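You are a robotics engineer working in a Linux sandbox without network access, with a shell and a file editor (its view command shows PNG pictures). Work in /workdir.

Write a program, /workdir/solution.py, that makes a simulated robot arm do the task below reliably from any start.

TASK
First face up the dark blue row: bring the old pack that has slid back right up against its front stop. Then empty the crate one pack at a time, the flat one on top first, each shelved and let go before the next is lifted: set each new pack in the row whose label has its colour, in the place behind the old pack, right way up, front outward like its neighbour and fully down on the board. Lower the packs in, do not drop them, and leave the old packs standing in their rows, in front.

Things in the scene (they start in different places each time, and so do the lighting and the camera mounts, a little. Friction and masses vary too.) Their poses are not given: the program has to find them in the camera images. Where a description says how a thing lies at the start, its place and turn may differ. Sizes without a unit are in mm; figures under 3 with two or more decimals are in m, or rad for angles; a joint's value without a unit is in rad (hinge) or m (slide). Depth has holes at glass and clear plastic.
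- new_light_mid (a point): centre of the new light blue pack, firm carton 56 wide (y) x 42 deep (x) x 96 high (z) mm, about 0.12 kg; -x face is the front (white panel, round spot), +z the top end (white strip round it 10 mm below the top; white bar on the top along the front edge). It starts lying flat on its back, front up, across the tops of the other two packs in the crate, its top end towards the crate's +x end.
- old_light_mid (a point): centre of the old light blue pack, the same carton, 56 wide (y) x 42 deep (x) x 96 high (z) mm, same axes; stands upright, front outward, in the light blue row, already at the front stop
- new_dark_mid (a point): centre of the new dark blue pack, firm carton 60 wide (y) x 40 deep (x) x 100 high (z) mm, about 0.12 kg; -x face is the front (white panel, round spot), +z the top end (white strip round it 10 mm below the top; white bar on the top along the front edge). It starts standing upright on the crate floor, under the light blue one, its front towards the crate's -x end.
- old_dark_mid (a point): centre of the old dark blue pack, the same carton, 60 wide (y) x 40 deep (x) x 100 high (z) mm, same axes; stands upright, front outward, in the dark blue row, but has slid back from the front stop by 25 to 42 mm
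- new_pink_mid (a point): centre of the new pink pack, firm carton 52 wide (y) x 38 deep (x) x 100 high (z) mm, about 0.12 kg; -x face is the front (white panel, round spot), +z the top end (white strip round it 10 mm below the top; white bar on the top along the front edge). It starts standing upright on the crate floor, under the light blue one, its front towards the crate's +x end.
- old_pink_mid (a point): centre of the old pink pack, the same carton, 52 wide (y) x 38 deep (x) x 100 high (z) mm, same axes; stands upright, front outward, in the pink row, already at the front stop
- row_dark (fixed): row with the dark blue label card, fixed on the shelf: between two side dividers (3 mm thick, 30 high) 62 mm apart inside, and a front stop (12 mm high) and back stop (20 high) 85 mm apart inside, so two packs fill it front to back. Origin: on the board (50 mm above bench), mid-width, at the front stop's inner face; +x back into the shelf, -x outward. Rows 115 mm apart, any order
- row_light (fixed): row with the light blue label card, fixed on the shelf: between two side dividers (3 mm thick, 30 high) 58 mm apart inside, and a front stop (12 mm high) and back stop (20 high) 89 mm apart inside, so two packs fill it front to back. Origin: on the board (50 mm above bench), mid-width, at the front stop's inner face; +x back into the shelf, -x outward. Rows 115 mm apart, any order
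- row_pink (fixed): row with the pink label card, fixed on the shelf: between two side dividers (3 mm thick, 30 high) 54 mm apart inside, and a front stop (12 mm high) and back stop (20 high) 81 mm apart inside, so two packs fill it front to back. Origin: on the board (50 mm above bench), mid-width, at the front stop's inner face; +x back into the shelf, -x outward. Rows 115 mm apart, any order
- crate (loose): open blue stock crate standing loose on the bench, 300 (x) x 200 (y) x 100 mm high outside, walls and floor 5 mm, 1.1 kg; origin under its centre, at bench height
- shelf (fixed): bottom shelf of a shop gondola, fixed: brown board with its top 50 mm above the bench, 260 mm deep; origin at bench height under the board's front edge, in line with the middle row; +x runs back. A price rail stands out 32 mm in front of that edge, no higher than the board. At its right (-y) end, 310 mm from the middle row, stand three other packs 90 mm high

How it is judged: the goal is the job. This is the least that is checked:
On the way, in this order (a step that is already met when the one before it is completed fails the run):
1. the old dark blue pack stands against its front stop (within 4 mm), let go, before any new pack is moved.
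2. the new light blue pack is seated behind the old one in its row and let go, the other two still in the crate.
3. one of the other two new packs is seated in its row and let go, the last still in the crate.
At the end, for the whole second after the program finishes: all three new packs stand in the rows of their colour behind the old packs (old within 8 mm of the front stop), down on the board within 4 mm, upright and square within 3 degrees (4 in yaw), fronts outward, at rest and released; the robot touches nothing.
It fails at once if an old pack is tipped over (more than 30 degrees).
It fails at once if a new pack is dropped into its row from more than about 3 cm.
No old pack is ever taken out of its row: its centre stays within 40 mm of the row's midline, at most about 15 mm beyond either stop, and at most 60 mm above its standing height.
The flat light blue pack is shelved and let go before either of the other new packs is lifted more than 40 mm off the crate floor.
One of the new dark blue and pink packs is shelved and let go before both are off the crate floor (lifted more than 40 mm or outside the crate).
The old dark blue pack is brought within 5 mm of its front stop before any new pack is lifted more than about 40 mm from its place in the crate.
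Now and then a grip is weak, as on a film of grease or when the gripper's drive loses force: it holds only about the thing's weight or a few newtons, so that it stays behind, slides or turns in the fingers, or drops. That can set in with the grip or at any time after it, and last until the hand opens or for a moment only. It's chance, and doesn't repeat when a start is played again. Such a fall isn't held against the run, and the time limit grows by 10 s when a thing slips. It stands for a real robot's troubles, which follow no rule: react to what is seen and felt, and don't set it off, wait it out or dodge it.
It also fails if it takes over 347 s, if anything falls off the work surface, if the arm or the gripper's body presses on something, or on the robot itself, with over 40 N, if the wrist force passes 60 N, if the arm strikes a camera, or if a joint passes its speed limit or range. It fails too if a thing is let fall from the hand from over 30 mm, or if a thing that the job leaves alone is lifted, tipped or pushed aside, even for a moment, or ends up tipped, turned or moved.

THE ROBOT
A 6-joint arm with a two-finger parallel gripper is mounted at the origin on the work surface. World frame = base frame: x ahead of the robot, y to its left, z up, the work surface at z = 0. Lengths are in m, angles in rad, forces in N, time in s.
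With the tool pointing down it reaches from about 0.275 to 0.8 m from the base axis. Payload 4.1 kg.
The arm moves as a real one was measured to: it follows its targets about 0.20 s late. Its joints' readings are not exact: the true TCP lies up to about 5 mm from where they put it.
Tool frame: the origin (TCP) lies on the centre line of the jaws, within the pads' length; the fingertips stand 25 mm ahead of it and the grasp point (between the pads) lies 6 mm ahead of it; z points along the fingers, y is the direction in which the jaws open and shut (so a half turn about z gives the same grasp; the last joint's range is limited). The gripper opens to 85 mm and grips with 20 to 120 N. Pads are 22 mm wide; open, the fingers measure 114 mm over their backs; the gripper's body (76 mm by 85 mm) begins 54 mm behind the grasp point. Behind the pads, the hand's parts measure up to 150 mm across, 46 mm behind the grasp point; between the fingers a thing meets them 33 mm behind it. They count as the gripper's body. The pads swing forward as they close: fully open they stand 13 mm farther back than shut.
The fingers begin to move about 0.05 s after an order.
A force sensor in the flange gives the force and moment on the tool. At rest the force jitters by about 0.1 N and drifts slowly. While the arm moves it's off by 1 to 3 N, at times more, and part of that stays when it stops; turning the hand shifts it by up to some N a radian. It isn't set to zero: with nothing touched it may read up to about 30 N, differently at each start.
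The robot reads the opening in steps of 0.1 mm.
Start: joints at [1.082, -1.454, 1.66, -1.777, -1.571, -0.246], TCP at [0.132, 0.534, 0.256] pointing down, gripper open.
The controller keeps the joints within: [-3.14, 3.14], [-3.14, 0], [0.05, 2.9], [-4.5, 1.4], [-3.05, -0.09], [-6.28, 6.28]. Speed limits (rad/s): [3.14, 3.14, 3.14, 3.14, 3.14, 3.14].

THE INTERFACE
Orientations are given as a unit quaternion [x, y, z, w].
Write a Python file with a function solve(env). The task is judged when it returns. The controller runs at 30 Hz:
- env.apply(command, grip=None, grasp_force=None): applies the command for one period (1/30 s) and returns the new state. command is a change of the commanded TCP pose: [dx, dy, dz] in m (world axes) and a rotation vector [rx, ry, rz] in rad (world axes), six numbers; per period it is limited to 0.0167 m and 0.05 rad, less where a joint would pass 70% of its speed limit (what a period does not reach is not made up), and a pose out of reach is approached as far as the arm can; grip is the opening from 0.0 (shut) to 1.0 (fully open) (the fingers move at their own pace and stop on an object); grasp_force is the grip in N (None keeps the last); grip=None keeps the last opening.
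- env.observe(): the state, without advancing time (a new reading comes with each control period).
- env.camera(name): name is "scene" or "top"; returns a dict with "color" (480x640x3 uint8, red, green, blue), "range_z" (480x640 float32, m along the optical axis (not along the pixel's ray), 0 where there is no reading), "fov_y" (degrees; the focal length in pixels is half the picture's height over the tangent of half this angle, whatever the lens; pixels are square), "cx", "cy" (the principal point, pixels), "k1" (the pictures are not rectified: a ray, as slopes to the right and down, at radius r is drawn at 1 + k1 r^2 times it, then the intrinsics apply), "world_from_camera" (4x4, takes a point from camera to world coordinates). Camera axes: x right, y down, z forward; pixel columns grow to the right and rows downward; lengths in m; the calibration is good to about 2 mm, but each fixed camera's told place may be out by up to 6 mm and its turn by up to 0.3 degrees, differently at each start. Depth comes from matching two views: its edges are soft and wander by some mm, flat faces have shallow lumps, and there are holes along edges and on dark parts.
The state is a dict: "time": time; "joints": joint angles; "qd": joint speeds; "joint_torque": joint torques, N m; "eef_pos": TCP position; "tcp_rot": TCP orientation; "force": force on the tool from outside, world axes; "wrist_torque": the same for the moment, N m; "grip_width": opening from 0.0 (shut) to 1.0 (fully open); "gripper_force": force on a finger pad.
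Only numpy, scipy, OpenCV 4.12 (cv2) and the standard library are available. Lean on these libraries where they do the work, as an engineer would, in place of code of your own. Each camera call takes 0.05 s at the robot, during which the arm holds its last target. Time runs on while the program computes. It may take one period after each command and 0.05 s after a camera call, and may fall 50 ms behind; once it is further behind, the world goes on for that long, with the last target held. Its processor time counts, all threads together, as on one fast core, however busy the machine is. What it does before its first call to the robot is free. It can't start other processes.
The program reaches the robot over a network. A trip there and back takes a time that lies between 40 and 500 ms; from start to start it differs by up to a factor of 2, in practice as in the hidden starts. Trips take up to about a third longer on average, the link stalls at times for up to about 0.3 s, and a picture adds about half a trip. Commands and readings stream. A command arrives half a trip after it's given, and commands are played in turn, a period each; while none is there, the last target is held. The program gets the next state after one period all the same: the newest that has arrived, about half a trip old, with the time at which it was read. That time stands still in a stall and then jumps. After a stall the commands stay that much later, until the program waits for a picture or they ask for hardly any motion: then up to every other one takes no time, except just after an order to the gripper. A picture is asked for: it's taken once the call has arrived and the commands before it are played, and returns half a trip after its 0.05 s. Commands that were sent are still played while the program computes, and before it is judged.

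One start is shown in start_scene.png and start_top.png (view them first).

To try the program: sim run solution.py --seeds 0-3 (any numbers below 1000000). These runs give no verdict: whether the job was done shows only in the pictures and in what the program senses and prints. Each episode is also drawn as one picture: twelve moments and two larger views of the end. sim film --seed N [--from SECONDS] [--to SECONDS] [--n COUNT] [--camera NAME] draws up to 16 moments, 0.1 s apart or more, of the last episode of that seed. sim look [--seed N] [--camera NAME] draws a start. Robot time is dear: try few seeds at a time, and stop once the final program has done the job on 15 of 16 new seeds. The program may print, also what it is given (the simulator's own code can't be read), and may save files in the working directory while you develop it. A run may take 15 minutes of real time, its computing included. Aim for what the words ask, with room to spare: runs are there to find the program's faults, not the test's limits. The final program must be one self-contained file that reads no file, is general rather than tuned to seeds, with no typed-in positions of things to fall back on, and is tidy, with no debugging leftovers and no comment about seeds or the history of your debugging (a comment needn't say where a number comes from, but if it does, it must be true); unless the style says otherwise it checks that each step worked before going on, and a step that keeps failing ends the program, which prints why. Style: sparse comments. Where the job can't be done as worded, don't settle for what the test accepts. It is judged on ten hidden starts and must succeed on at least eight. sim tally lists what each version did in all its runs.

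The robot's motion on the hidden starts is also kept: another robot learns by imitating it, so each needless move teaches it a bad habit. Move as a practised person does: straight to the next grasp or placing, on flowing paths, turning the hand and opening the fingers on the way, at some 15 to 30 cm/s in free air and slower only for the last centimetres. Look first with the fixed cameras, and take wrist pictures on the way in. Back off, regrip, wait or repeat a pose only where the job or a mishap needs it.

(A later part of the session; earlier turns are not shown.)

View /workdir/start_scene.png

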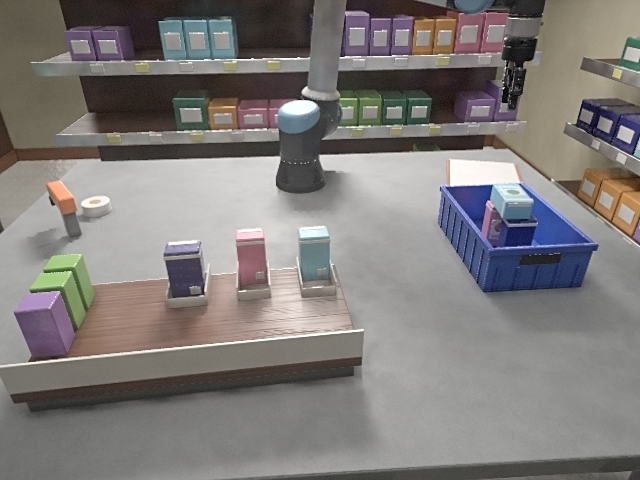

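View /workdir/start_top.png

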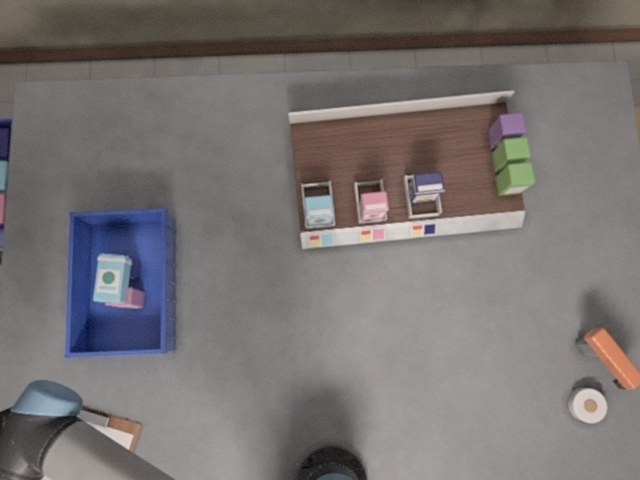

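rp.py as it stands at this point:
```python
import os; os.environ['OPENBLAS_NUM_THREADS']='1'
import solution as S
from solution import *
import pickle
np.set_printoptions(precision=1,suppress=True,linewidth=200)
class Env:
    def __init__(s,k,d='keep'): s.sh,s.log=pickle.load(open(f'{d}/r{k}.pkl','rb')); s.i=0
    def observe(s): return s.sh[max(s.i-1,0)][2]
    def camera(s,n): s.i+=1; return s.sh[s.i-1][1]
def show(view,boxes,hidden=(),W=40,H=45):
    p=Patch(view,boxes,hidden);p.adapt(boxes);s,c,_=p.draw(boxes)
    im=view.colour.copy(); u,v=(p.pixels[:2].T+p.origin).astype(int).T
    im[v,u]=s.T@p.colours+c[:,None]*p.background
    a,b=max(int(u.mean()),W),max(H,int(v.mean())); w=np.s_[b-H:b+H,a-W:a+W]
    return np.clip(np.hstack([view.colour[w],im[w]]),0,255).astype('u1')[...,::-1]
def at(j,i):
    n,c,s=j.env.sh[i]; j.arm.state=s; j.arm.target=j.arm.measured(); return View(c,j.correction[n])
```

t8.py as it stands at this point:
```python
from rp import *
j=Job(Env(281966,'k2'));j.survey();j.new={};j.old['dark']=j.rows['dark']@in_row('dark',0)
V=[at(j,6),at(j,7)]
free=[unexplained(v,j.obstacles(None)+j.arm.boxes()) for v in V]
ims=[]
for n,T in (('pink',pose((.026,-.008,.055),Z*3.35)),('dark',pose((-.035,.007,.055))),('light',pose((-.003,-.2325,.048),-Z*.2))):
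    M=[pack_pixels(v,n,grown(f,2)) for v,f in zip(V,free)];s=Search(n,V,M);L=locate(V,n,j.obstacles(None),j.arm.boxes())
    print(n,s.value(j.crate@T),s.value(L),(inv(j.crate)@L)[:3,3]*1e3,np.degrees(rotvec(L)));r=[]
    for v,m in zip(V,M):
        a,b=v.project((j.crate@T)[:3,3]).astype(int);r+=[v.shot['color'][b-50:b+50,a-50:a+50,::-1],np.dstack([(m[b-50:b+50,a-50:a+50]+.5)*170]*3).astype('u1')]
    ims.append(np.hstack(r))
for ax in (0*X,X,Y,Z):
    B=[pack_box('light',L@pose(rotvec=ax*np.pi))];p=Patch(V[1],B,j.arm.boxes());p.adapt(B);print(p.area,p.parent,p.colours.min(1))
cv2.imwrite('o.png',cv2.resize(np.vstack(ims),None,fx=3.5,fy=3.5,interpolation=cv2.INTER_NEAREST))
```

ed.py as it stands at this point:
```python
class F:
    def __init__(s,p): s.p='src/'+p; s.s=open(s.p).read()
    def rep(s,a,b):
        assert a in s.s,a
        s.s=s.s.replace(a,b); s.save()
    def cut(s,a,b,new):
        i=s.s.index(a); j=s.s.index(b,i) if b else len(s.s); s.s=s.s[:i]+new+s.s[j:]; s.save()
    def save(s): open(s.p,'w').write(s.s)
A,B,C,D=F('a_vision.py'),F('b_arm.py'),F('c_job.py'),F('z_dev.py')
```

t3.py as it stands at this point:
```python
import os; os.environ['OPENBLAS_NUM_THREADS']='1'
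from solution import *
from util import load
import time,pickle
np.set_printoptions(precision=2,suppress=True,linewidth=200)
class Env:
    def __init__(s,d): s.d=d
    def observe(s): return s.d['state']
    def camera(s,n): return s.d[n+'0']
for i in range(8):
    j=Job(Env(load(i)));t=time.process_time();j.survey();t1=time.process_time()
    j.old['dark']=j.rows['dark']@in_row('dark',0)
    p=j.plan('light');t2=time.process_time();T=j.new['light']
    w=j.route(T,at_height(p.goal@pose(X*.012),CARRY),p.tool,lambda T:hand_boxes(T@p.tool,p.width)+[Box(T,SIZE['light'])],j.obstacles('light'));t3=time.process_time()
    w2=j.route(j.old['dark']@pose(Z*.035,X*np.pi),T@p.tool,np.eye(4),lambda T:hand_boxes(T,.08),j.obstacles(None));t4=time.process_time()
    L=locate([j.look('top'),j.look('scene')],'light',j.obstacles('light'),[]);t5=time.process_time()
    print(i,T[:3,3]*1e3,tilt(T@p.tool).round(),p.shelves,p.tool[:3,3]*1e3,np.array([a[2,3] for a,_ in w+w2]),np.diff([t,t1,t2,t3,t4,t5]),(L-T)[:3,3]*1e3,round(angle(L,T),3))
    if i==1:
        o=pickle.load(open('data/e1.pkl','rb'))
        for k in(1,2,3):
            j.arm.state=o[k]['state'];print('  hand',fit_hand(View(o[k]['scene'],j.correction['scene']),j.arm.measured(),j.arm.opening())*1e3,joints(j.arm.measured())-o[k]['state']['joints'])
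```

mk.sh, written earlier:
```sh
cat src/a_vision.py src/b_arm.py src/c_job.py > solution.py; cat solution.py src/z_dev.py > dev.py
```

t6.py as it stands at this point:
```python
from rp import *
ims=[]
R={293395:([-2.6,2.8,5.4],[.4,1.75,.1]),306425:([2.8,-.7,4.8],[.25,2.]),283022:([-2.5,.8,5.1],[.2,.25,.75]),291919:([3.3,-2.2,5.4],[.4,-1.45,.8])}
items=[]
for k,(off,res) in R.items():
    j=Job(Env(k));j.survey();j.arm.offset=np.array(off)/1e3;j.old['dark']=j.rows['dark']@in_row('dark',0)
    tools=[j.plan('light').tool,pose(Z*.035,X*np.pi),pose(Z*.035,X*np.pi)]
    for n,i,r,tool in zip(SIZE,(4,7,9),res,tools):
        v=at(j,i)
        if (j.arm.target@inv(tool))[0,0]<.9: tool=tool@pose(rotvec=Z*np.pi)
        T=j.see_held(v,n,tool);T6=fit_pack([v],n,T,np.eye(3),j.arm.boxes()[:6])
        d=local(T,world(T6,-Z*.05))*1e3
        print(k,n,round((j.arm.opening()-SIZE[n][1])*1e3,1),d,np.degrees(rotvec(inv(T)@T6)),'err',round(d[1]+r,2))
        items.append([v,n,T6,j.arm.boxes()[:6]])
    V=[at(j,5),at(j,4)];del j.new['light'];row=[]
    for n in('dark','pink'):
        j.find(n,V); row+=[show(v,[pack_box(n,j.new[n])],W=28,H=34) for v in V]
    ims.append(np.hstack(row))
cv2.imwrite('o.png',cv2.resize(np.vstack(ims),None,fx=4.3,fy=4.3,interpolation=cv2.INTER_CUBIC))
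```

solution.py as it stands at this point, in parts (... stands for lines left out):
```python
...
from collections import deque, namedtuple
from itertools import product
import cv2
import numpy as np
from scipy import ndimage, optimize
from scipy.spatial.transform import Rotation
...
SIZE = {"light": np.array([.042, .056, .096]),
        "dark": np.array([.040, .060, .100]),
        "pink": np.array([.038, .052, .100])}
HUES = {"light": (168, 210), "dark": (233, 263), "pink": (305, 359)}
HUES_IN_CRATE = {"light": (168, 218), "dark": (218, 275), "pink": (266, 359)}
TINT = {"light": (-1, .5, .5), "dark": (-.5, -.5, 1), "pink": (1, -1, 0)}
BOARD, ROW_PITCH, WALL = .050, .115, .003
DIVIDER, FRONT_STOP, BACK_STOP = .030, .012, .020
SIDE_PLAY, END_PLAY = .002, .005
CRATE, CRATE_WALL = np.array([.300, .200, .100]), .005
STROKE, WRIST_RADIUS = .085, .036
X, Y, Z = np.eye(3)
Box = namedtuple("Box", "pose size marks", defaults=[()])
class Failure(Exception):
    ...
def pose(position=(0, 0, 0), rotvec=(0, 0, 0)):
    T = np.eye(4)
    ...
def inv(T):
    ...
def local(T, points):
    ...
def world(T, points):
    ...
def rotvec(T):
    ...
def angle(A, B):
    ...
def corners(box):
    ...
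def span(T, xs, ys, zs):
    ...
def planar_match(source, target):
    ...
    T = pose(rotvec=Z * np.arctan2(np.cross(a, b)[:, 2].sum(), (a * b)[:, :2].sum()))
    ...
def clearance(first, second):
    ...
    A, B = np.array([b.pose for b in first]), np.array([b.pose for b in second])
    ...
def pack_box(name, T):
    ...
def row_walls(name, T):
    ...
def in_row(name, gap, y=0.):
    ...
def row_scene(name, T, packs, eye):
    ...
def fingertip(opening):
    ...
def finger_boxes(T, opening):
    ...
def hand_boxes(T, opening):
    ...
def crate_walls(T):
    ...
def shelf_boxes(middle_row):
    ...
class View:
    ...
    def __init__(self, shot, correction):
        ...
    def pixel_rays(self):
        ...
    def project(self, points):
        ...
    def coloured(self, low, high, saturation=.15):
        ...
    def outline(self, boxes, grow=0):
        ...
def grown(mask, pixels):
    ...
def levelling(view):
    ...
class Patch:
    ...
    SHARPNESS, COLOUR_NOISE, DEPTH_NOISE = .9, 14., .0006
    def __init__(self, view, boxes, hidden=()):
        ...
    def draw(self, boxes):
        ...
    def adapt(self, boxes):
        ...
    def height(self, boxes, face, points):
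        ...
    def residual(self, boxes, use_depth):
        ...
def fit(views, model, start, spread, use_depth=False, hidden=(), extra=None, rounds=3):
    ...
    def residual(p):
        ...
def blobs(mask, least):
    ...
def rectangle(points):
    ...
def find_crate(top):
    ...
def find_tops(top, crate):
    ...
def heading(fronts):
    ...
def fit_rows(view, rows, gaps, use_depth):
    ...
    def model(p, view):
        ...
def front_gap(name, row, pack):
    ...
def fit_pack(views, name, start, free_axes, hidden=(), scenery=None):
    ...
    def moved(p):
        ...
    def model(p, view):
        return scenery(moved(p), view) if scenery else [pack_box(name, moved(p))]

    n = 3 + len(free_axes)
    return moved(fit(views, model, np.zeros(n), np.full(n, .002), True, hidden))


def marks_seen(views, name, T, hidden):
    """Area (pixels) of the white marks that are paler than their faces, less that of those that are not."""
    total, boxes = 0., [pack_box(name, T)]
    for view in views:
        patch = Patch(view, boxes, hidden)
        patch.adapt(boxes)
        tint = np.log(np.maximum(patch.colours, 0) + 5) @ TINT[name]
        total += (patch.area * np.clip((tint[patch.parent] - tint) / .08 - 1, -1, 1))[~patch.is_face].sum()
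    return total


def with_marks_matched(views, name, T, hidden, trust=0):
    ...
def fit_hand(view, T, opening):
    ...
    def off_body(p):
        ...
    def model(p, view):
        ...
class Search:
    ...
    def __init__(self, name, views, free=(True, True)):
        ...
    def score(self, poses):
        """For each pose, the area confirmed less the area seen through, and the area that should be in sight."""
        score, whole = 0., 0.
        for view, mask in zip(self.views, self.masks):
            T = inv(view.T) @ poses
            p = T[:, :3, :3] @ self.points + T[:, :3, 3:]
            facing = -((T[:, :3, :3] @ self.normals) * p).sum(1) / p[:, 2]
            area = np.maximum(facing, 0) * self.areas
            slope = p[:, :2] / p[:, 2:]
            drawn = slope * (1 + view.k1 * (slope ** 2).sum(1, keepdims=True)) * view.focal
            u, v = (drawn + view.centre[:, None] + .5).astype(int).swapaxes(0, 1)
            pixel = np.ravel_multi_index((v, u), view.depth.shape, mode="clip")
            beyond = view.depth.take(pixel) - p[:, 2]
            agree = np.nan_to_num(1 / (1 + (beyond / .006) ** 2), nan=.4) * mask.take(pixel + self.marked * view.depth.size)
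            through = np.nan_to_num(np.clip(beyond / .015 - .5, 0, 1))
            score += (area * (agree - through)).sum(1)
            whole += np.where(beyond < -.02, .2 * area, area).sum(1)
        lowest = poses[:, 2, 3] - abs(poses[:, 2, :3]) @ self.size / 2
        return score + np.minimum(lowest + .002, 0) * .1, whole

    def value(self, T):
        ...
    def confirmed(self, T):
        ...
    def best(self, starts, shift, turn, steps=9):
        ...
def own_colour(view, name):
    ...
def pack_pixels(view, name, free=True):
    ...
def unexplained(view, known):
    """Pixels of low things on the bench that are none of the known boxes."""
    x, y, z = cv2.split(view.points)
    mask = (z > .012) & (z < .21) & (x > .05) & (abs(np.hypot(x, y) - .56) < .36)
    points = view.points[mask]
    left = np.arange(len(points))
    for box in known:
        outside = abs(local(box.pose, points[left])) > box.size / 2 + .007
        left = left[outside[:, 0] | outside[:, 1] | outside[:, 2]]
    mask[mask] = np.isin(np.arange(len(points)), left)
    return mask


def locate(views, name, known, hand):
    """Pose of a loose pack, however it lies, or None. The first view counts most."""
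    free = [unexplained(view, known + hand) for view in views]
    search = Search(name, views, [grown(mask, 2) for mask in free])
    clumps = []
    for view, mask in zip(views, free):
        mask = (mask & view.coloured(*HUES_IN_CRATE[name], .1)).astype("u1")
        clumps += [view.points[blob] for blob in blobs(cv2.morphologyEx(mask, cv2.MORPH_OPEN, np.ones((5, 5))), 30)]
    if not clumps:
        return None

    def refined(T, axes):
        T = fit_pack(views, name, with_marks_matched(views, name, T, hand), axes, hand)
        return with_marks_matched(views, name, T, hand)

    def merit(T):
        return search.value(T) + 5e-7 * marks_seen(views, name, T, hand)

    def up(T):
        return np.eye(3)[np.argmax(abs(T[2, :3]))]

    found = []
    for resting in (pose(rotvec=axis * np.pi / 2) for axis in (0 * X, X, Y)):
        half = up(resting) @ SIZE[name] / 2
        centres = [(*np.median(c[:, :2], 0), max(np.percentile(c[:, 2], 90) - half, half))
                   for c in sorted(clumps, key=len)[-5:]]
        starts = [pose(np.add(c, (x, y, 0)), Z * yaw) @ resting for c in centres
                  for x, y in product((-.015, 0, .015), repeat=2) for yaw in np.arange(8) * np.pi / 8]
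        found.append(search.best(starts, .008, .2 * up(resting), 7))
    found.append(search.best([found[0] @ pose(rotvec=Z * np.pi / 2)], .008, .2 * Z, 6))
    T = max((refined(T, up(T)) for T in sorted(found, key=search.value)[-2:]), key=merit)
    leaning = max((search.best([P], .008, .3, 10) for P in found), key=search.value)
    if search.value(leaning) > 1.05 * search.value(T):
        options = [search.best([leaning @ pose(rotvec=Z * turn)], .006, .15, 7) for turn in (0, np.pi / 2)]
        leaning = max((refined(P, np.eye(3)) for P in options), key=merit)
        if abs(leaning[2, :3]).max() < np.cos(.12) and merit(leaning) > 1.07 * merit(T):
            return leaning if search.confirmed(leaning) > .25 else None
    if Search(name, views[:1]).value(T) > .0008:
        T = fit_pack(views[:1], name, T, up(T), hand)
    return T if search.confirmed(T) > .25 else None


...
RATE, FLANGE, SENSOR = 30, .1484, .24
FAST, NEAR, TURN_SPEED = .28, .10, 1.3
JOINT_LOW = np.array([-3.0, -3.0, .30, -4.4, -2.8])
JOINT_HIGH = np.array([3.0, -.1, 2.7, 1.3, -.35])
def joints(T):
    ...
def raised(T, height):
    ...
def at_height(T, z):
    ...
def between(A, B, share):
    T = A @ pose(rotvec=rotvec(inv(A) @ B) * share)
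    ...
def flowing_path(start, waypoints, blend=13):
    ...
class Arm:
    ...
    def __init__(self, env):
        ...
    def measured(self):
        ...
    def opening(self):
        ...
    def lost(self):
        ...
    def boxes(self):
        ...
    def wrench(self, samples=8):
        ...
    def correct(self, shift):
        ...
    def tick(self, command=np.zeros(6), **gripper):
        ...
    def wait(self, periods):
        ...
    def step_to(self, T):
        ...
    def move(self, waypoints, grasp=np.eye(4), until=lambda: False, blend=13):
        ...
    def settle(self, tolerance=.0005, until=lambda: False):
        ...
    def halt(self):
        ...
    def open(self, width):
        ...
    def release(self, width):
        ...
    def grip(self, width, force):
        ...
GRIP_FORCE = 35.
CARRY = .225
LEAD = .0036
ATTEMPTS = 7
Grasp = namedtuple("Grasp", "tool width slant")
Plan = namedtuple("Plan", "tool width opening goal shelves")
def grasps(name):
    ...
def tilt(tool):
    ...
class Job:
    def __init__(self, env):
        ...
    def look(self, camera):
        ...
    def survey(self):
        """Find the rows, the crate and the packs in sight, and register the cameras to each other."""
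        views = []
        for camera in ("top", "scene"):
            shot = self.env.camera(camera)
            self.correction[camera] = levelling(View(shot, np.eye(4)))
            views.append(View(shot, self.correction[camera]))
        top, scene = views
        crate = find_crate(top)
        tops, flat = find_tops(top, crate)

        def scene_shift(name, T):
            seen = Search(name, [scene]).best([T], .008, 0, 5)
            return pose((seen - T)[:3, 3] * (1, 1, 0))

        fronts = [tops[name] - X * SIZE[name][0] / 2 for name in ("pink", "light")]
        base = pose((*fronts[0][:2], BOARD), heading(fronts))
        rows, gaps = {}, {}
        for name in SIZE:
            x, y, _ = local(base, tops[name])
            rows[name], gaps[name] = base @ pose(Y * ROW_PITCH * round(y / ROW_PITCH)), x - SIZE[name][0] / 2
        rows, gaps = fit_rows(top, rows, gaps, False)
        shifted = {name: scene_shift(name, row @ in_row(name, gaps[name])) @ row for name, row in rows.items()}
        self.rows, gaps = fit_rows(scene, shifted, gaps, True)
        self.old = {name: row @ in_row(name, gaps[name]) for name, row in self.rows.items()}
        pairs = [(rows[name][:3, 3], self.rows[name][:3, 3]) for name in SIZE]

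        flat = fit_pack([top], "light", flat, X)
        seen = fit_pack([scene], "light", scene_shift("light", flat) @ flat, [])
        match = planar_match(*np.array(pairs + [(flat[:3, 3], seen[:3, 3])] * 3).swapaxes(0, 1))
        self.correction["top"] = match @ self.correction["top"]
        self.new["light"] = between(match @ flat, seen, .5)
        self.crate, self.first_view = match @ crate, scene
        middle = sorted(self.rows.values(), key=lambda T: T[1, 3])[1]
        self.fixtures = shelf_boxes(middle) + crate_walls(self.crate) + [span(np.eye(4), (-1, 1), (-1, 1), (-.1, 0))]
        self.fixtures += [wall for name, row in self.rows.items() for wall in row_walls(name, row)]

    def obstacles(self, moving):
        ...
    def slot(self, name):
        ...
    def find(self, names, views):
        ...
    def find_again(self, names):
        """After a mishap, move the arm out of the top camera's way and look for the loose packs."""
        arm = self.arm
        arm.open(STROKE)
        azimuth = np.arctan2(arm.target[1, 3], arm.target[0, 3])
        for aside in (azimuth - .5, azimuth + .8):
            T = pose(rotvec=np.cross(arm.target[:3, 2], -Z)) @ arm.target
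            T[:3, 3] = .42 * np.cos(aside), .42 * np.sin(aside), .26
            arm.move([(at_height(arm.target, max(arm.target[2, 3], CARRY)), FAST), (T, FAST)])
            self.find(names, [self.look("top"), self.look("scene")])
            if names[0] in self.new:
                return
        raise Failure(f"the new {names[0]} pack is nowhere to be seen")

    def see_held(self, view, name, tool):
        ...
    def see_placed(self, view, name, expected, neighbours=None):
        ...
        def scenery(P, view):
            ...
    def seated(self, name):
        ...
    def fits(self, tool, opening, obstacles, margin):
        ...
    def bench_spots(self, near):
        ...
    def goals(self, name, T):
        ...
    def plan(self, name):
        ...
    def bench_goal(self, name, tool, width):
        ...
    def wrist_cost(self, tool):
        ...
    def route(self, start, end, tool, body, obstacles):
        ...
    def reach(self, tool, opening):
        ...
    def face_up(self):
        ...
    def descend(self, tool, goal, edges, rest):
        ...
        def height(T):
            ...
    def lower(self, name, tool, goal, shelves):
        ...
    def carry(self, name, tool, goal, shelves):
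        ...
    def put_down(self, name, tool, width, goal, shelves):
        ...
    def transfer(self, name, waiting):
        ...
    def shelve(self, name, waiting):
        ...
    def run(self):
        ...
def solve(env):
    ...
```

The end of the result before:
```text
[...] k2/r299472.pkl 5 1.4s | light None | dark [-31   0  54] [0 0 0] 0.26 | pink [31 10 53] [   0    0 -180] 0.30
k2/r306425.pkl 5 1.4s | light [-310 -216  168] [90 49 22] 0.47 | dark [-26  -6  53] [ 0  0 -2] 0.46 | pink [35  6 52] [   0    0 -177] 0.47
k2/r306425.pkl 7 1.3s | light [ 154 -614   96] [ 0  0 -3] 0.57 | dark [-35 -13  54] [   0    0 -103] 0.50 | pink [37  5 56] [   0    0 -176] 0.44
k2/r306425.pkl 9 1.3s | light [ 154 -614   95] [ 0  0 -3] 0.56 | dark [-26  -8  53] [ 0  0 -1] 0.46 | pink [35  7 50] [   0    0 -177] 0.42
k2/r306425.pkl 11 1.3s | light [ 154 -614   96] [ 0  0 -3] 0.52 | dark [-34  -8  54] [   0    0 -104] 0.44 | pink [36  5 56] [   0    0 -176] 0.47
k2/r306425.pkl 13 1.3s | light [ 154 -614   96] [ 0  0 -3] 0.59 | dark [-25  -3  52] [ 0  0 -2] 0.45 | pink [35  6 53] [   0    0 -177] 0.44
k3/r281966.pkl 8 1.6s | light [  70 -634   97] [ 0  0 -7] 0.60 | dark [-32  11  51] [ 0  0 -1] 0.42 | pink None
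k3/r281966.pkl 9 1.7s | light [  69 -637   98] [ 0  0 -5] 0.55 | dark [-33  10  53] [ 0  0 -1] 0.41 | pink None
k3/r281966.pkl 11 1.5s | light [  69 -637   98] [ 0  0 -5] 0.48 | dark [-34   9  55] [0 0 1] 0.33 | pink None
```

```bash
cd /workdir; cat > t8.py <<'E'
from rp import *
ims=[]
for k,d,I,n,T in ((281966,'k2',(6,7),'pink',pose((.028,-.011,.055),Z*3.22)),(283022,'keep',(5,4),'dark',pose((-.032,-.006,.055))),(291919,'keep',(5,4),'pink',pose((.033,-.002,.055),Z*3.1))):
    j=Job(Env(k,d));j.survey();j.new={}
    V=[at(j,i) for i in I];T=j.crate@T
    free=[grown(unexplained(v,j.obstacles(None)+j.arm.boxes()),2) for v in V]
    s=Search(n,V,free);print(n,s.score(T[None])[0]*1e6,s.confirmed(T),[Search(n,[v],[f]).confirmed(T) for v,f in zip(V,free)],j.correction['top'][:3,3]*1e3);r=[]
    for v,m in zip(V,s.masks):
        a,b=v.project(T[:3,3]).astype(int);w=np.s_[b-40:b+40,a-40:a+40]
        h=cv2.applyColorMap(np.clip(np.nan_to_num(v.points[...,2])/0.12*255,0,255).astype('u1'),cv2.COLORMAP_TURBO);h[np.isnan(v.depth)]=0
        o=v.outline([Box(T,SIZE[n])]);h[grown(o,1)&~o]=255
        r+=[v.shot['color'][w][...,::-1],np.dstack([(m[0][w]+.5)*170]*3).astype('u1'),h[w]]
    ims.append(np.hstack(r))
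cv2.imwrite('o.png',cv2.resize(np.vstack(ims),None,fx=3.5,fy=3.5,interpolation=cv2.INTER_NEAREST))
E
python3 t8.py
```

View /workdir/o.png

```text
pink [2380.4] 0.254181859764697 [np.float64(0.13919375757140331), np.float64(0.34295425257402534)] [ 7.7 -9.1  5.2]
dark [1595.9] 0.1943835681909438 [np.float64(0.1541322425935984), np.float64(0.22463511436983624)] [ 2.1 -4.1 -3.6]
pink [2091.4] 0.26656277392104966 [np.float64(0.20454043862667148), np.float64(0.3062540160508505)] [ 2.4 -7.8  5.3]
```

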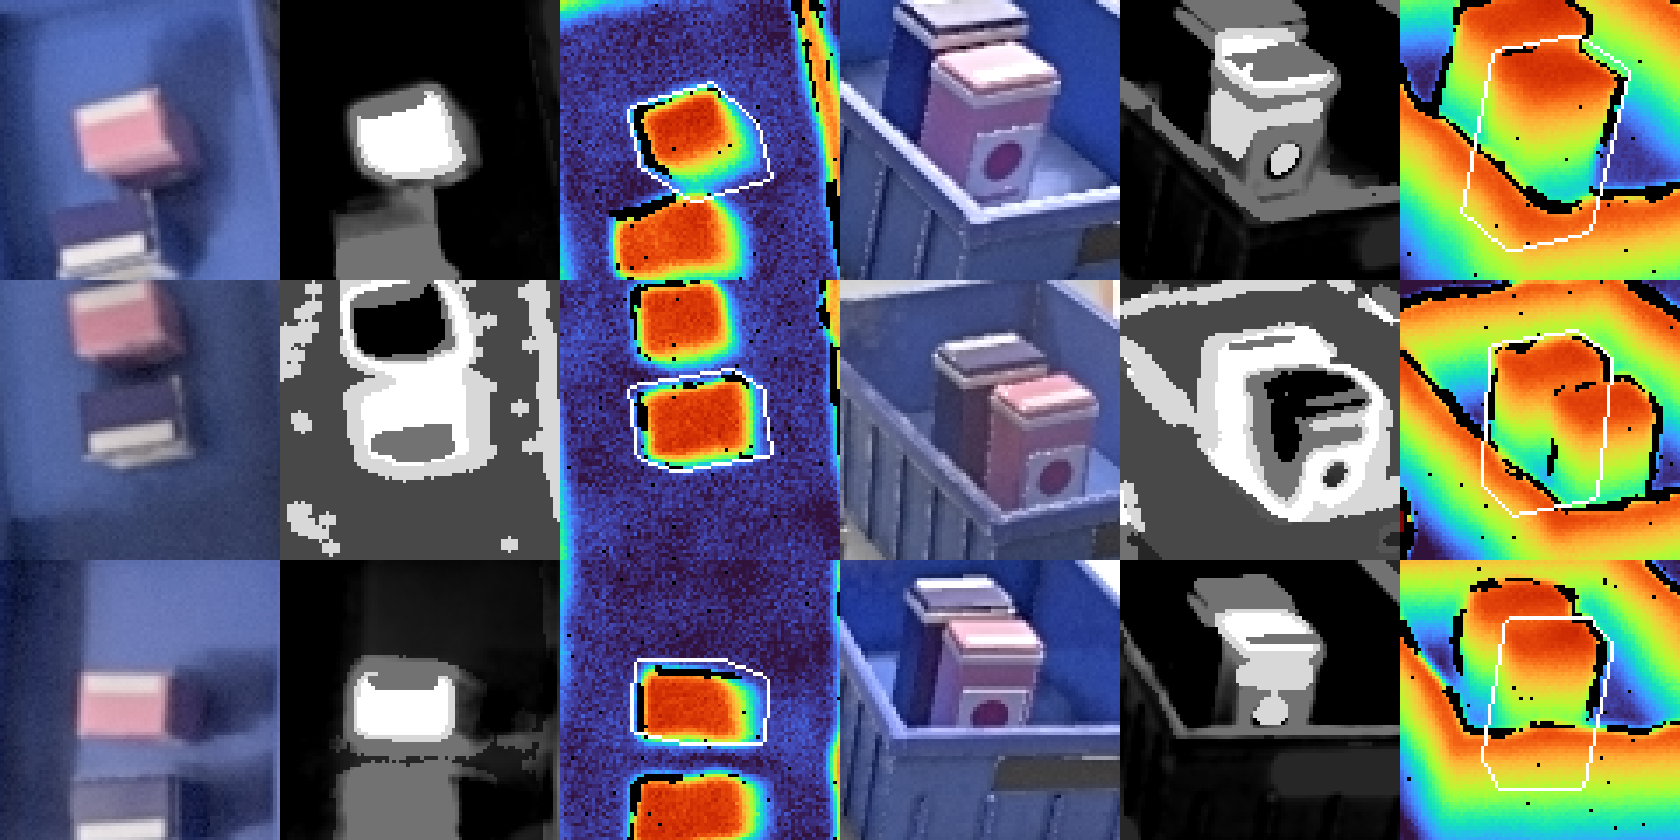

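```bash
cd /workdir; python3 - <<'E'
from ed import *
A.cut("            agree = np.nan_to_num","            score += (area",'''            weight = mask.take(pixel + self.marked * view.depth.size)
            error = beyond / np.where(beyond > 0, .01, .006)  # soft edges read too far
            agree = np.nan_to_num(1 / (1 + error ** 2), nan=.5) * weight
            through = np.nan_to_num(np.clip(beyond / .015 - .5, 0, 1)) * np.clip(1 - weight, .15, 1)
''')
A.rep("(abs(np.hypot(x, y) - .56) < .36)","(abs(np.hypot(x, y) - .6) < .35)")
A.rep("def marks_seen(",'''def fit_level(view, name, start, hidden=()):
    """Refine the place and heading of a level pack from its colours alone."""
    def moved(p):
        return pose(start[:3, 3] + (p[0], p[1], 0), Z * p[2] / .05) @ pose(rotvec=rotvec(start))

    return moved(fit([view], lambda p, _: [pack_box(name, moved(p))], np.zeros(3), [.002] * 3, hidden=hidden))


def marks_seen(''')
A.cut("    if Search(name, views[:1]).value(T)",None,'''    floors = np.array([0, CRATE_WALL, BOARD]) + up(T) @ SIZE[name] / 2
    for floor in floors[abs(floors - T[2, 3]) < .0025]:
        T[2, 3] = floor
    if in_sight(views[0], T):
        T = fit_level(views[0], name, T, hand)
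    return T if search.confirmed(T) > .2 else None
''')
A.rep("> .25 else","> .2 else")
A.rep("def locate(",'''def in_sight(view, T):
    depths = view.depth[view.outline([Box(T, np.full(3, .04))])]
    return np.mean(depths < local(view.T, T[:3, 3])[2] - .1) < .3


def locate(''')
C.rep('fit_pack([top], "light", flat, X)','fit_level(top, "light", flat)')
C.rep('''            self.find(names, [self.look("top"), self.look("scene")])
            if names[0] in self.new:
                return
        raise Failure(f"the new {names[0]} pack is nowhere to be seen")
''','''            top = self.look("top")
            self.find(names, [top, self.look("scene")])
            if names[0] in self.new and in_sight(top, self.new[names[0]]):
                break
        if names[0] not in self.new:
            raise Failure(f"the new {names[0]} pack is nowhere to be seen")
''')
E
sh mk.sh; python3 t3.py | grep -v hand | sed 's/.*\] \[\(.*\] \[.*\]\)/\1/'; python3 t9.py keep/*.pkl k2/*.pkl k3/*.pkl; sed -i '/V=\[at(j,5)/,$d' t6.py; sed -i 's/print(k,n,round/print(k,n,Search(n,[v]).confirmed(T).round(2),round/' t6.py; python3 t6.py
```

```text
0.43 0.07 0.01 0.02 0.46] [0.09 0.01 0.03] 0.001
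0.5  0.09 0.01 0.02 0.39] [-0.18  1.11 -0.07] 0.0
0.46 0.08 0.01 0.02 0.53] [ 0.59 -0.32  0.13] 0.003
0.45 0.09 0.02 0.03 0.53] [ 0.24  0.1  -0.1 ] 0.001
0.43 0.07 0.01 0.01 0.54] [ 0.25 -0.4  -0.11] 0.007
0.42 0.08 0.01 0.01 0.53] [-0.09 -0.18  2.13] 0.004
0.44 0.08 0.02 0.02 0.5 ] [ 0.06  0.02 -0.05] 0.002
0.51 0.08 0.01 0.02 0.5 ] [ 0.03  0.45 -0.48] 0.005
keep/r283022.pkl 5 1.5s | light [ 113 -465  197] [-69 -66  48] 0.41 | dark [-33  -6  55] [ 0  0 -1] 0.47 | pink [28 -5 55] [   0    0 -177] 0.47
keep/r291919.pkl 5 1.4s | light [ 178 -223  197] [ -6 -90  -6] 0.41 | dark None | pink [-1 -1 85] [ 8 90  6] 0.40
keep/r293395.pkl 5 1.5s | light None | dark [-31   6  55] [0 0 0] 0.57 | pink [26  5 55] [   0    0 -177] 0.58
keep/r306425.pkl 5 1.4s | light None | dark [-26  -7  55] [ 0  0 -2] 0.62 | pink [34  8 55] [   0    0 -178] 0.56
k2/r281966.pkl 6 1.5s | light [  -2 -232   48] [  0   0 -14] 0.63 | dark [-33  10  55] [0 0 0] 0.48 | pink [ 27 -10  55] [   0    0 -176] 0.41
k2/r281966.pkl 11 1.5s | light [  71 -634   98] [180  -9   0] 0.59 | dark [-33  10  55] [0 0 0] 0.57 | pink [  98 -404  117] [ -1 -18  -5] 0.81
k2/r281966.pkl 13 1.4s | light [  70 -637   98] [  0   0 176] 0.61 | dark [-33   9  55] [ 0  0 -1] 0.56 | pink [  98 -404  117] [ -1 -17  -5] 0.80
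k2/r283022.pkl 5 1.5s | light [ 113 -465  197] [-69 -66  48] 0.41 | dark [-33  -6  55] [ 0  0 -1] 0.47 | pink [28 -5 55] [   0    0 -177] 0.47
k2/r291919.pkl 5 1.4s | light [ 178 -223  197] [ -6 -90  -6] 0.41 | dark None | pink [-1 -1 85] [ 8 90  6] 0.40
k2/r293395.pkl 5 1.5s | light None | dark [-31   6  55] [0 0 0] 0.59 | pink [27  7 55] [   0    0 -175] 0.55
k2/r299472.pkl 5 1.4s | light [ 245 -308  200] [  4 -95  20] 0.45 | dark None | pink [ 0  7 84] [-4 90  4] 0.34
k2/r306425.pkl 5 1.4s | light None | dark [-26  -7  55] [ 0  0 -2] 0.59 | pink [35  6 55] [   0    0 -177] 0.57
k2/r306425.pkl 7 1.3s | light [ 154 -614   98] [ 0  0 -3] 0.64 | dark [-35 -12  55] [   0    0 -103] 0.56 | pink [36  5 55] [   0    0 -176] 0.51
k2/r306425.pkl 9 1.3s | light [ 154 -614   98] [ 0  0 -3] 0.66 | dark [-26  -9  55] [ 0  0 -1] 0.59 | pink [35  6 55] [   0    0 -177] 0.56
k2/r306425.pkl 11 1.0s | light [ 154 -614   98] [ 0  0 -3] 0.65 | dark [-34  -8  55] [   0    0 -104] 0.54 | pink [36  5 55] [   0    0 -176] 0.58
k2/r306425.pkl 13 1.3s | light [ 154 -614   98] [ 0  0 -3] 0.66 | dark [-25  -4  55] [ 0  0 -2] 0.57 | pink [35  6 55] [   0    0 -177] 0.55
k3/r281966.pkl 8 1.5s | light [  70 -634   98] [ 0  0 -7] 0.66 | dark [-33  10  55] [ 0  0 -1] 0.48 | pink [ 27 -10  55] [   0    0 -177] 0.38
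k3/r281966.pkl 9 1.6s | light [  69 -637   98] [ 0  0 -5] 0.63 | dark [-33  10  55] [ 0  0 -1] 0.51 | pink [ 27 -10  55] [   0    0 -177] 0.37
k3/r281966.pkl 11 1.5s | light [  69 -637   98] [ 0  0 -5] 0.63 | dark [-34   9  55] [0 0 1] 0.51 | pink [ 27 -10  55] [   0    0 -177] 0.35
293395 light 0.73 -0.9 [ -0.8  -0.1 -49.9] [-0.3  0.9 -0.4] err 0.28
293395 dark 0.79 -0.7 [ -0.6   0.1 -49.8] [ 0.2  0.6 -0.2] err 1.88
293395 pink 0.81 -0.6 [  0.7   0.2 -49.8] [-0.1 -0.8 -2.1] err 0.3
306425 light 0.77 -0.8 [ -0.5   0.1 -50. ] [ 0.1  0.6 -1.4] err 0.37
306425 dark 0.74 0.3 [ -0.2  -0.2 -49.9] [-0.1  0.2  0.4] err 1.77
283022 light 0.68 -0.9 [ -1.   -0.3 -49.7] [-0.1  1.2  0.9] err -0.07
283022 dark 0.78 -0.7 [  0.3   0.2 -50.1] [ 0.1 -0.4 -0.4] err 0.44
283022 pink 0.81 -0.6 [  0.1  -0.3 -50. ] [-0.1 -0.1  0.9] err 0.46
291919 light 0.72 -0.8 [ -0.5  -0.1 -50. ] [-0.2  0.6 -0.5] err 0.33
291919 dark 0.75 -0.2 [ -0.9   0.1 -49.7] [ 0.2  1.  -0.2] err -1.33
291919 pink 0.74 -0.6 [ -0.3  -0.1 -49.8] [-0.2  0.3 -0.9] err 0.72
```

```bash
cd /workdir; python3 - <<'E'
from ed import *
A.rep('''    def merit(T):
        return search.value(T) + 5e-7''','''    def value(T):
        supported = clearance([Box(T, SIZE[name])], known) < .008
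        return search.value(T) * (1 if supported else .6)

    def merit(T):
        return value(T) + 5e-7''')
A.rep("sorted(found, key=search.value)[-2:]","sorted(found, key=value)[-2:]")
A.rep("for P in found), key=search.value)\n    if search.value(leaning) > 1.05 * search.value(T):","for P in found), key=value)\n    if value(leaning) > 1.05 * value(T):")
E
sh mk.sh; python3 t3.py | grep -v hand | sed 's/.*\] \[\(.*\] \[.*\]\)/\1/'; python3 t9.py keep/*.pkl k2/r299472.pkl k3/*.pkl | cut -d'|' -f1,3-
```

```text
0.47 0.08 0.01 0.02 0.49] [0.09 0.01 0.03] 0.001
0.5  0.08 0.01 0.02 0.37] [-0.18  1.11 -0.07] 0.0
0.44 0.08 0.01 0.02 0.51] [ 0.59 -0.32  0.13] 0.003
0.47 0.08 0.02 0.02 0.49] [ 0.24  0.1  -0.1 ] 0.001
0.44 0.07 0.01 0.01 0.53] [ 0.25 -0.4  -0.11] 0.007
0.42 0.09 0.01 0.02 0.51] [-0.09 -0.18  2.13] 0.004
0.47 0.08 0.02 0.02 0.54] [ 0.06  0.02 -0.05] 0.002
0.47 0.07 0.01 0.02 0.48] [ 0.03  0.45 -0.48] 0.005
keep/r283022.pkl 5 1.6s | dark [-33  -6  55] [ 0  0 -1] 0.47 | pink [28 -5 55] [   0    0 -177] 0.47
keep/r291919.pkl 5 1.5s | dark [-32  -2  55] [0 0 1] 0.53 | pink [28 -2 55] [  0   0 178] 0.37
keep/r293395.pkl 5 1.7s | dark [-31   6  55] [0 0 0] 0.57 | pink [26  5 55] [   0    0 -177] 0.58
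keep/r306425.pkl 5 1.7s | dark [-26  -7  55] [ 0  0 -2] 0.62 | pink [34  8 55] [   0    0 -178] 0.56
k2/r299472.pkl 5 1.5s | dark [-31   0  55] [0 0 0] 0.50 | pink [31 10 55] [   0    0 -180] 0.48
k3/r281966.pkl 8 1.6s | dark [-33  10  55] [ 0  0 -1] 0.48 | pink [ 27 -10  55] [   0    0 -177] 0.38
k3/r281966.pkl 9 1.7s | dark [-33  10  55] [ 0  0 -1] 0.51 | pink [ 27 -10  55] [   0    0 -177] 0.37
k3/r281966.pkl 11 1.6s | dark [-34   9  55] [0 0 1] 0.51 | pink [ 27 -10  55] [   0    0 -177] 0.35
```

```bash
cd /workdir; rm data/r*; sim run dev.py --seeds 5-10 | grep -v drawn
```

```text
seed 5: ran (62.82 s, 3.41 s of it while the program computed)
  peaks (forces smoothed over 0.04 s; joint_speed as a share of its limit): {'wrist_N': 22.16, 'joint_speed': 0.57}
  printed:
    1.9 survey (array([354.8, 342. ]), {'light': (array([492.9, 120.5]), 1.5), 'dark': (array([489.5,   6.3]), 33.7), 'pink': (array([ 486. , -109.8]), 2.2)})
    6.5 correct [ 5.6 -2.1  2. ]
    8.9 grip True -0.7 Fmax[0.8 1.3 2.6] end[0.1 0.3 2.4]
    11.6 see_placed [ 0.2 -1.   0.3]mm [ 0.  0. -0.]deg
    11.7 plan light tilt 55 shelves True spare 0.024
    15.2 grip True -0.7 Fmax[1.6 3.7 7.3] end[-0.9 -2.9  6.5]
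    18.6 see_held [-3.8  1.   2.9]mm [1.  0.  0.1]deg
    21.4 descend EDGE 28.2
    25.7 lower True [ 0.1  1.3 -0.1]mm [ 0. -0. -0.]deg Fmax[ 5.1  1.1 24.7] end[-0.4 -0.2  5.6]
    27.0 see_placed [ 0.8 -0.6 -1.1]mm [ 0.  0. -0.]deg
    28.8 find [('dark', '[-32.6  -3.   55. ]mm [0.  0.  1.2]deg'), ('pink', '[28.8 -2.1 55. ]mm [  0.    0.  176.8]deg')]
    28.8 plan dark tilt 0 shelves True spare 0.024
    32.2 grip True -0.7 Fmax[ 6.   1.7 24.5] end[-1.1  0.4  4.2]
    36.2 see_held [ 1.1 -1.1  0.2]mm [ 0.3  0.6 -0.4]deg
    41.6 lower True [ 0.2 -0.2  0.7]mm [-0. -0. -0.]deg Fmax[ 3.7  1.8 12.9] end[-3.7 -1.4 12.9]
    42.8 see_placed [ 2.5 -0.6  0.2]mm [ 0.  0. -0.]deg
    44.1 find [('pink', '[28.8 -2.1 55. ]mm [  0.    0.  176.8]deg')]
    44.2 plan pink tilt 0 shelves True spare 0.024
    47.8 grip True -0.6 Fmax[ 6.5  0.9 30.4] end[-0.  -0.4  5.5]
    52.5 see_held [-3.1 -0.9  1. ]mm [ 0.2  0.2 -0.1]deg
    57.5 lower True [0.1 0.2 0.7]mm [ 0. -0.  0.]deg Fmax[ 1.9  2.3 10. ] end[-1.9  2.3 10. ]
    58.7 see_placed [ 1.7  0.4 -0.5]mm [ 0.  0. -0.]deg
    61.0 see_placed [0.2 0.6 0.6]mm [ 0.  0. -0.]deg
    61.1 see_placed [-0.7 -0.  -0.4]mm [ 0.  0. -0.]deg
    61.2 see_placed [-0.1 -0.4  0.6]mm [ 0.  0. -0.]deg
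    Done: the dark blue row is faced up and the three new packs are shelved.
    rec 291919
seed 6: ran (67.57 s, 3.52 s of it while the program computed)
  peaks (forces smoothed over 0.04 s; joint_speed as a share of its limit): {'wrist_N': 55.1, 'joint_speed': 0.33}
  printed:
    2.0 survey (array([340.1, 363.1]), {'light': (array([ 454.8, -189.5]), 1.0), 'dark': (array([458.8, -74.7]), 26.5), 'pink': (array([461.8,  40.3]), -1.8)})
    6.9 correct [ 3.6 -1.3  3.4]
    9.0 grip True -0.6 Fmax[ 2.6  2.4 18.6] end[0.8 0.7 2.7]
    11.7 see_placed [-1.3 -1.  -0.3]mm [0. 0. 0.]deg
    11.8 plan light tilt 55 shelves True spare 0.024
    15.7 grip True -0.7 Fmax[ 4.   1.7 18.6] end[ 0.4  1.1 11.4]
    20.3 see_held [-4.3 -1.6  2.5]mm [-2.   0.5  0.3]deg
    25.6 lower True [ 0.4 -0.1  1.9]mm [-0.  -0.1  0. ]deg Fmax[ 1.3  1.8 12.1] end[-1.3  1.8 12.1]
    26.9 see_placed [ 1.3 -0.7 -0.2]mm [0. 0. 0.]deg
    29.0 find [('dark', '[29.6 10.  55. ]mm [0.  0.  2.1]deg'), ('pink', '[-30.5  -3.1  55. ]mm [  0.    0.  178.9]deg')]
    29.1 plan dark tilt 0 shelves True spare 0.024
    33.5 grip True -0.6 Fmax[ 3.8  2.  21.6] end[ 0.1 -0.6  2.6]
    37.8 see_held [-0.1  0.7 -2.3]mm [-0.4  0.7 -0.2]deg
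    43.0 lower True [0.2 0.1 2.3]mm [ 0. -0.  0.]deg Fmax[ 4.   4.5 17. ] end[-2.7  4.5 17. ]
    44.5 see_placed [ 1.3 -0.4 -0. ]mm [0. 0. 0.]deg
    45.9 find [('pink', '[-30.6  -3.1  55. ]mm [  0.   0. 179.]deg')]
    46.0 plan pink tilt 0 shelves True spare 0.024
    50.1 grip True -0.6 Fmax[1.1 1.3 5.2] end[-0.2 -0.3  5.2]
    54.7 see_held [-4.1  0.3  2.3]mm [0.  0.5 0.2]deg
    58.8 descend EDGE 20.5
    61.9 lower True [-1.8 -0.   1.7]mm [-0. -0.  0.]deg Fmax[14.   1.8 55.3] end[-4.1  0.5 16.3]
    63.2 see_placed [ 0.4 -0.   0.2]mm [0. 0. 0.]deg
    65.7 see_placed [0.2 0.2 0.3]mm [0. 0. 0.]deg
    65.8 see_placed [-0.1 -0.   0. ]mm [0. 0. 0.]deg
    65.9 see_placed [ 0.5 -0.3  0.2]mm [0. 0. 0.]deg
    Done: the dark blue row is faced up and the three new packs are shelved.
    rec 319086
seed 7: ran (70.02 s, 3.7 s of it while the program computed)
  peaks (forces smoothed over 0.04 s; joint_speed as a share of its limit): {'wrist_N': 28.83, 'joint_speed': 0.38}
  printed:
    2.2 survey (array([407. , 207.2]), {'light': (array([ 603.5, -168.1]), 0.9), 'dark': (array([ 597.5, -283. ]), 36.0), 'pink': (array([608.3, -55.9]), 1.8)})
    7.9 correct [ 3.6  3.  -0.3]
    10.0 grip True -0.7 Fmax[1.6 2.8 4.2] end[-0.8 -0.1  3.9]
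    12.8 see_placed [ 0.4 -1.1 -0.3]mm [ 0.  0. -0.]deg
    12.8 plan light tilt 55 shelves True spare 0.024
    16.9 grip True -0.8 Fmax[1.3 1.2 3.3] end[ 1.3 -0.3  3.3]
    20.9 see_held [-0.6  0.3 -0.1]mm [-0.3  0.4  0.2]deg
    26.5 lower True [ 0.2  0.2 -0.6]mm [ 0.  -0.1  0. ]deg Fmax[2.4 2.7 6.7] end[-2.4  2.7  6.7]
    27.9 see_placed [ 1.4 -0.2 -0.9]mm [ 0.  0. -0.]deg
    29.7 find [('dark', '[-28.6  -7.1  55. ]mm [ 0.   0.  -4.2]deg'), ('pink', '[35.8 -8.  55. ]mm [  -0.   -0. -176.]deg')]
    29.8 plan dark tilt 0 shelves True spare 0.024
    33.6 grip True -0.7 Fmax[ 4.3  0.9 29.7] end[-0.3 -0.7  7.4]
    38.4 see_held [-3.1 -0.5 -2.3]mm [-1.3  0.2 -0.1]deg
    43.7 lower True [ 0.1 -0.  -0. ]mm [-0. -0.  0.]deg Fmax[1.4 1.3 5.4] end[-1.4  1.1  5.4]
    44.9 see_placed [ 0.6  0.2 -0.1]mm [ 0.  0. -0.]deg
    46.3 find [('pink', '[35.8 -7.9 55. ]mm [  -0.    -0.  -176.1]deg')]
    46.5 plan pink tilt 0 shelves True spare 0.024
    50.7 grip True -0.6 Fmax[ 4.9  1.9 21.3] end[-0.5  1.   2.7]
    55.2 see_held [ 1.3  0.9 -1.3]mm [-0.9 -0.2  0. ]deg
    57.8 descend EDGE 29.6
    59.8 descend EDGE 29.4
    64.7 lower True [ 0.1  2.5 -0.1]mm [ 0. -0.  0.]deg Fmax[ 5.3  2.5 30.2] end[-1.5  2.5  5.8]
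    66.0 see_placed [ 2.1  2.2 -0.1]mm [ 0.  0. -0.]deg
    68.1 see_placed [-0.2  0.   0.5]mm [ 0.  0. -0.]deg
    68.3 see_placed [-0.3 -0.3  0.2]mm [ 0.  0. -0.]deg
    68.3 see_placed [ 0.1 -0.  -0.2]mm [ 0.  0. -0.]deg
    Done: the dark blue row is faced up and the three new packs are shelved.
    rec 278762
seed 8: ran (69.72 s, 3.33 s of it while the program computed)
  peaks (forces smoothed over 0.04 s; joint_speed as a share of its limit): {'wrist_N': 23.11, 'joint_speed': 0.34}
  printed:
    2.2 survey (array([354.4, 337.5]), {'light': (array([ 564.1, -169.1]), 0.8), 'dark': (array([560. , -53.7]), 34.7), 'pink': (array([554. ,  62.4]), 1.3)})
    7.3 correct [ 6.1 -0.3  1.9]
    9.6 grip True -0.7 Fmax[1.  1.3 2. ] end[0.3 0.5 0.6]
    12.4 see_placed [ 0.8 -0.7  0.4]mm [ 0.  0. -0.]deg
    12.5 plan light tilt 55 shelves True spare 0.024
    16.3 grip True -0.8 Fmax[1.4 4.6 4.9] end[ 0.9 -1.5  4.9]
    21.1 see_held [-2.  -1.2 -1.4]mm [-1.3 -0.1  0.3]deg
    23.8 descend EDGE 29.7
    28.8 lower True [0.2 1.2 0.3]mm [-0.  -0.1  0. ]deg Fmax[ 3.9  3.  23.7] end[-1.1  0.6  5.5]
    30.3 see_placed [0.4 0.4 1.5]mm [ 0.  0. -0.]deg
    32.2 find [('dark', '[-33.1 -11.7  55. ]mm [ 0.   0.  -0.6]deg'), ('pink', '[31.7  5.5 55. ]mm [  -0.    -0.  -175.5]deg')]
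    32.2 plan dark tilt 0 shelves True spare 0.024
    36.6 grip True -0.7 Fmax[2.1 2.3 5.2] end[-0.6 -0.9  5.2]
    41.1 see_held [-0.5 -0.3  0.5]mm [-0.4  0.4  0.1]deg
    47.3 lower True [ 0.1  0.  -1.5]mm [-0. -0.  0.]deg Fmax[1.4 1.8 4.1] end[0.2 1.3 3.8]
    48.6 see_placed [0.1 0.2 0. ]mm [ 0.  0. -0.]deg
    49.8 find [('pink', '[31.6  5.5 55. ]mm [  -0.    -0.  -175.9]deg')]
    49.9 plan pink tilt 0 shelves True spare 0.024
    54.1 grip True -0.6 Fmax[1.1 1.7 5.7] end[-1.1 -0.3  5.7]
    58.9 see_held [1.2 0.5 0.8]mm [-0.3  0.1  0.1]deg
    64.1 lower True [ 0.1 -0.1  0.7]mm [-0. -0. -0.]deg Fmax[2.3 1.6 9.4] end[-2.2  0.7  9.4]
    65.6 see_placed [ 2.8 -0.8 -0.1]mm [ 0.  0. -0.]deg
    67.8 see_placed [-0.1 -0.2 -0.9]mm [ 0.  0. -0.]deg
    68.0 see_placed [ 0.1  0.  -0.1]mm [ 0.  0. -0.]deg
    68.1 see_placed [ 0.1  0.1 -0.2]mm [ 0.  0. -0.]deg
    Done: the dark blue row is faced up and the three new packs are shelved.
    rec 313919
seed 9: ran (58.58 s, 3.4 s of it while the program computed)
  peaks (forces smoothed over 0.04 s; joint_speed as a share of its limit): {'wrist_N': 17.55, 'joint_speed': 0.29}
  printed:
    1.6 survey (array([343.8, 363.3]), {'light': (array([ 528.7, -203.4]), -0.1), 'dark': (array([523.9, -87.9]), 36.2), 'pink': (array([ 533.2, -318.7]), 1.1)})
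    6.1 correct [-3.   1.6  2. ]
    8.1 grip True -0.7 Fmax[0.7 0.8 2. ] end[0.2 0.4 2. ]
    10.5 see_placed [-2.  -0.3 -0.5]mm [0. 0. 0.]deg
    10.6 plan light tilt 55 shelves True spare 0.024
    14.3 grip True -0.8 Fmax[ 1.2  2.  10.2] end[ 0.3 -0.7  4.1]
    18.6 see_held [-2.2 -1.9  0.7]mm [-1.9  0.5 -0.3]deg
    23.1 lower True [ 0.2 -0.1  0.5]mm [-0.  -0.1  0. ]deg Fmax[1.2 1.1 7.4] end[-1.2  1.   7.4]
    24.2 see_placed [ 0.7  0.2 -1.2]mm [0. 0. 0.]deg
    25.8 find [('dark', '[34.4 -7.7 55. ]mm [ 0.   0.  -5.1]deg'), ('pink', '[-31.9  -4.6  55. ]mm [  0.    0.  178.8]deg')]
    25.9 plan dark tilt 0 shelves True spare 0.024
    30.0 grip True -0.7 Fmax[2.3 2.1 5.2] end[-0.1 -0.3  5.2]
    33.9 see_held [-0.9 -0.2  0.9]mm [ 0.2  0.2 -0.4]deg
    38.5 lower True [0.1 0.  0.5]mm [-0. -0.  0.]deg Fmax[1.8 0.9 9. ] end[-1.8  0.4  9. ]
    39.5 see_placed [ 1.2 -0.3 -0.1]mm [0. 0. 0.]deg
    40.6 find [('pink', '[-32.   -4.6  55. ]mm [  0.    0.  178.9]deg')]
    40.7 plan pink tilt 0 shelves True spare 0.024
    44.8 grip True -0.6 Fmax[2.3 2.7 4.1] end[0.1 1.  4.1]
    49.4 see_held [ 0.  -1.5  1.2]mm [-1.  -0.1 -0.2]deg
    53.9 lower True [ 0.2 -0.1  1.2]mm [-0. -0.  0.]deg Fmax[ 1.2  2.  11.4] end[-1.2  1.9 11.4]
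    55.0 see_placed [1.4 0.7 0.9]mm [0. 0. 0.]deg
    56.7 see_placed [-0.3 -0.6  0.1]mm [0. 0. 0.]deg
    56.9 see_placed [-0.  -0.3 -0.2]mm [0. 0. 0.]deg
    57.0 see_placed [-0.7 -0.9 -0.5]mm [0. 0. 0.]deg
    Done: the dark blue row is faced up and the three new packs are shelved.
    rec 292332
seed 10: ran (60.73 s, 3.46 s of it while the program computed)
  peaks (forces smoothed over 0.04 s; joint_speed as a share of its limit): {'wrist_N': 11.16, 'joint_speed': 0.48}
  printed:
    1.7 survey (array([517.8, 364.7]), {'light': (array([ 652.9, -128.1]), 1.1), 'dark': (array([660.1, -13.6]), 28.0), 'pink': (array([667. , 100.7]), 1.0)})
    6.7 correct [6.4 4.6 0.7]
    8.7 grip True -0.7 Fmax[ 1.9  0.9 18.4] end[0.8 0.6 2.2]
    11.1 see_placed [ 0.9 -0.8  0.2]mm [0. 0. 0.]deg
    11.1 plan light tilt 50 shelves True spare 0.024
    14.7 grip True -0.8 Fmax[2.1 1.6 5.1] end[ 0.2 -0.   5.1]
    18.6 see_held [-2.1 -0.9  1.1]mm [-1.4  0.2 -0.1]deg
    23.8 lower True [ 0.2 -0.   0.3]mm [-0.  -0.1  0. ]deg Fmax[1.2 1.6 5.4] end[-0.2  1.2  5.4]
    24.9 see_placed [0.5 0.6 1.2]mm [0. 0. 0.]deg
    26.5 find [('dark', '[29.2  2.6 55. ]mm [ 0.   0.  -1.8]deg'), ('pink', '[-36.5  -8.6  55. ]mm [  -0.    -0.  -176.7]deg')]
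    26.6 plan dark tilt 0 shelves True spare 0.024
    30.6 grip True -0.7 Fmax[1.4 1.  3. ] end[ 0.8 -0.5  3. ]
    34.6 see_held [-1.9 -0.5 -0.9]mm [-0.7  0.3  0. ]deg
    39.5 lower True [ 0.1 -0.   0.1]mm [-0. -0.  0.]deg Fmax[1.4 1.6 6.1] end[-1.4  1.1  6.1]
    40.7 see_placed [1.2 0.6 0.3]mm [0. 0. 0.]deg
    41.9 find [('pink', '[-36.7  -8.6  55. ]mm [  -0.    -0.  -176.8]deg')]
    42.1 plan pink tilt 0 shelves True spare 0.024
    46.0 grip True -0.6 Fmax[1.  1.5 3.1] end[-0.5 -0.5  3.1]
    50.4 see_held [-0.6 -0.8 -0.9]mm [ 0.3 -0.1  0.1]deg
    55.7 lower True [ 0.1  0.  -0.9]mm [ 0. -0.  0.]deg Fmax[1.2 0.8 6.3] end[-1.2 -0.6  6.3]
    56.9 see_placed [ 1.5 -0.1 -1.1]mm [0. 0. 0.]deg
    58.8 see_placed [-0.4 -0.5  0.1]mm [0. 0. 0.]deg
    59.0 see_placed [0.3 0.  0.2]mm [0. 0. 0.]deg
    59.1 see_placed [-0.1 -0.1  0.1]mm [0. 0. 0.]deg
    Done: the dark blue row is faced up and the three new packs are shelved.
    rec 318772
6 run
```

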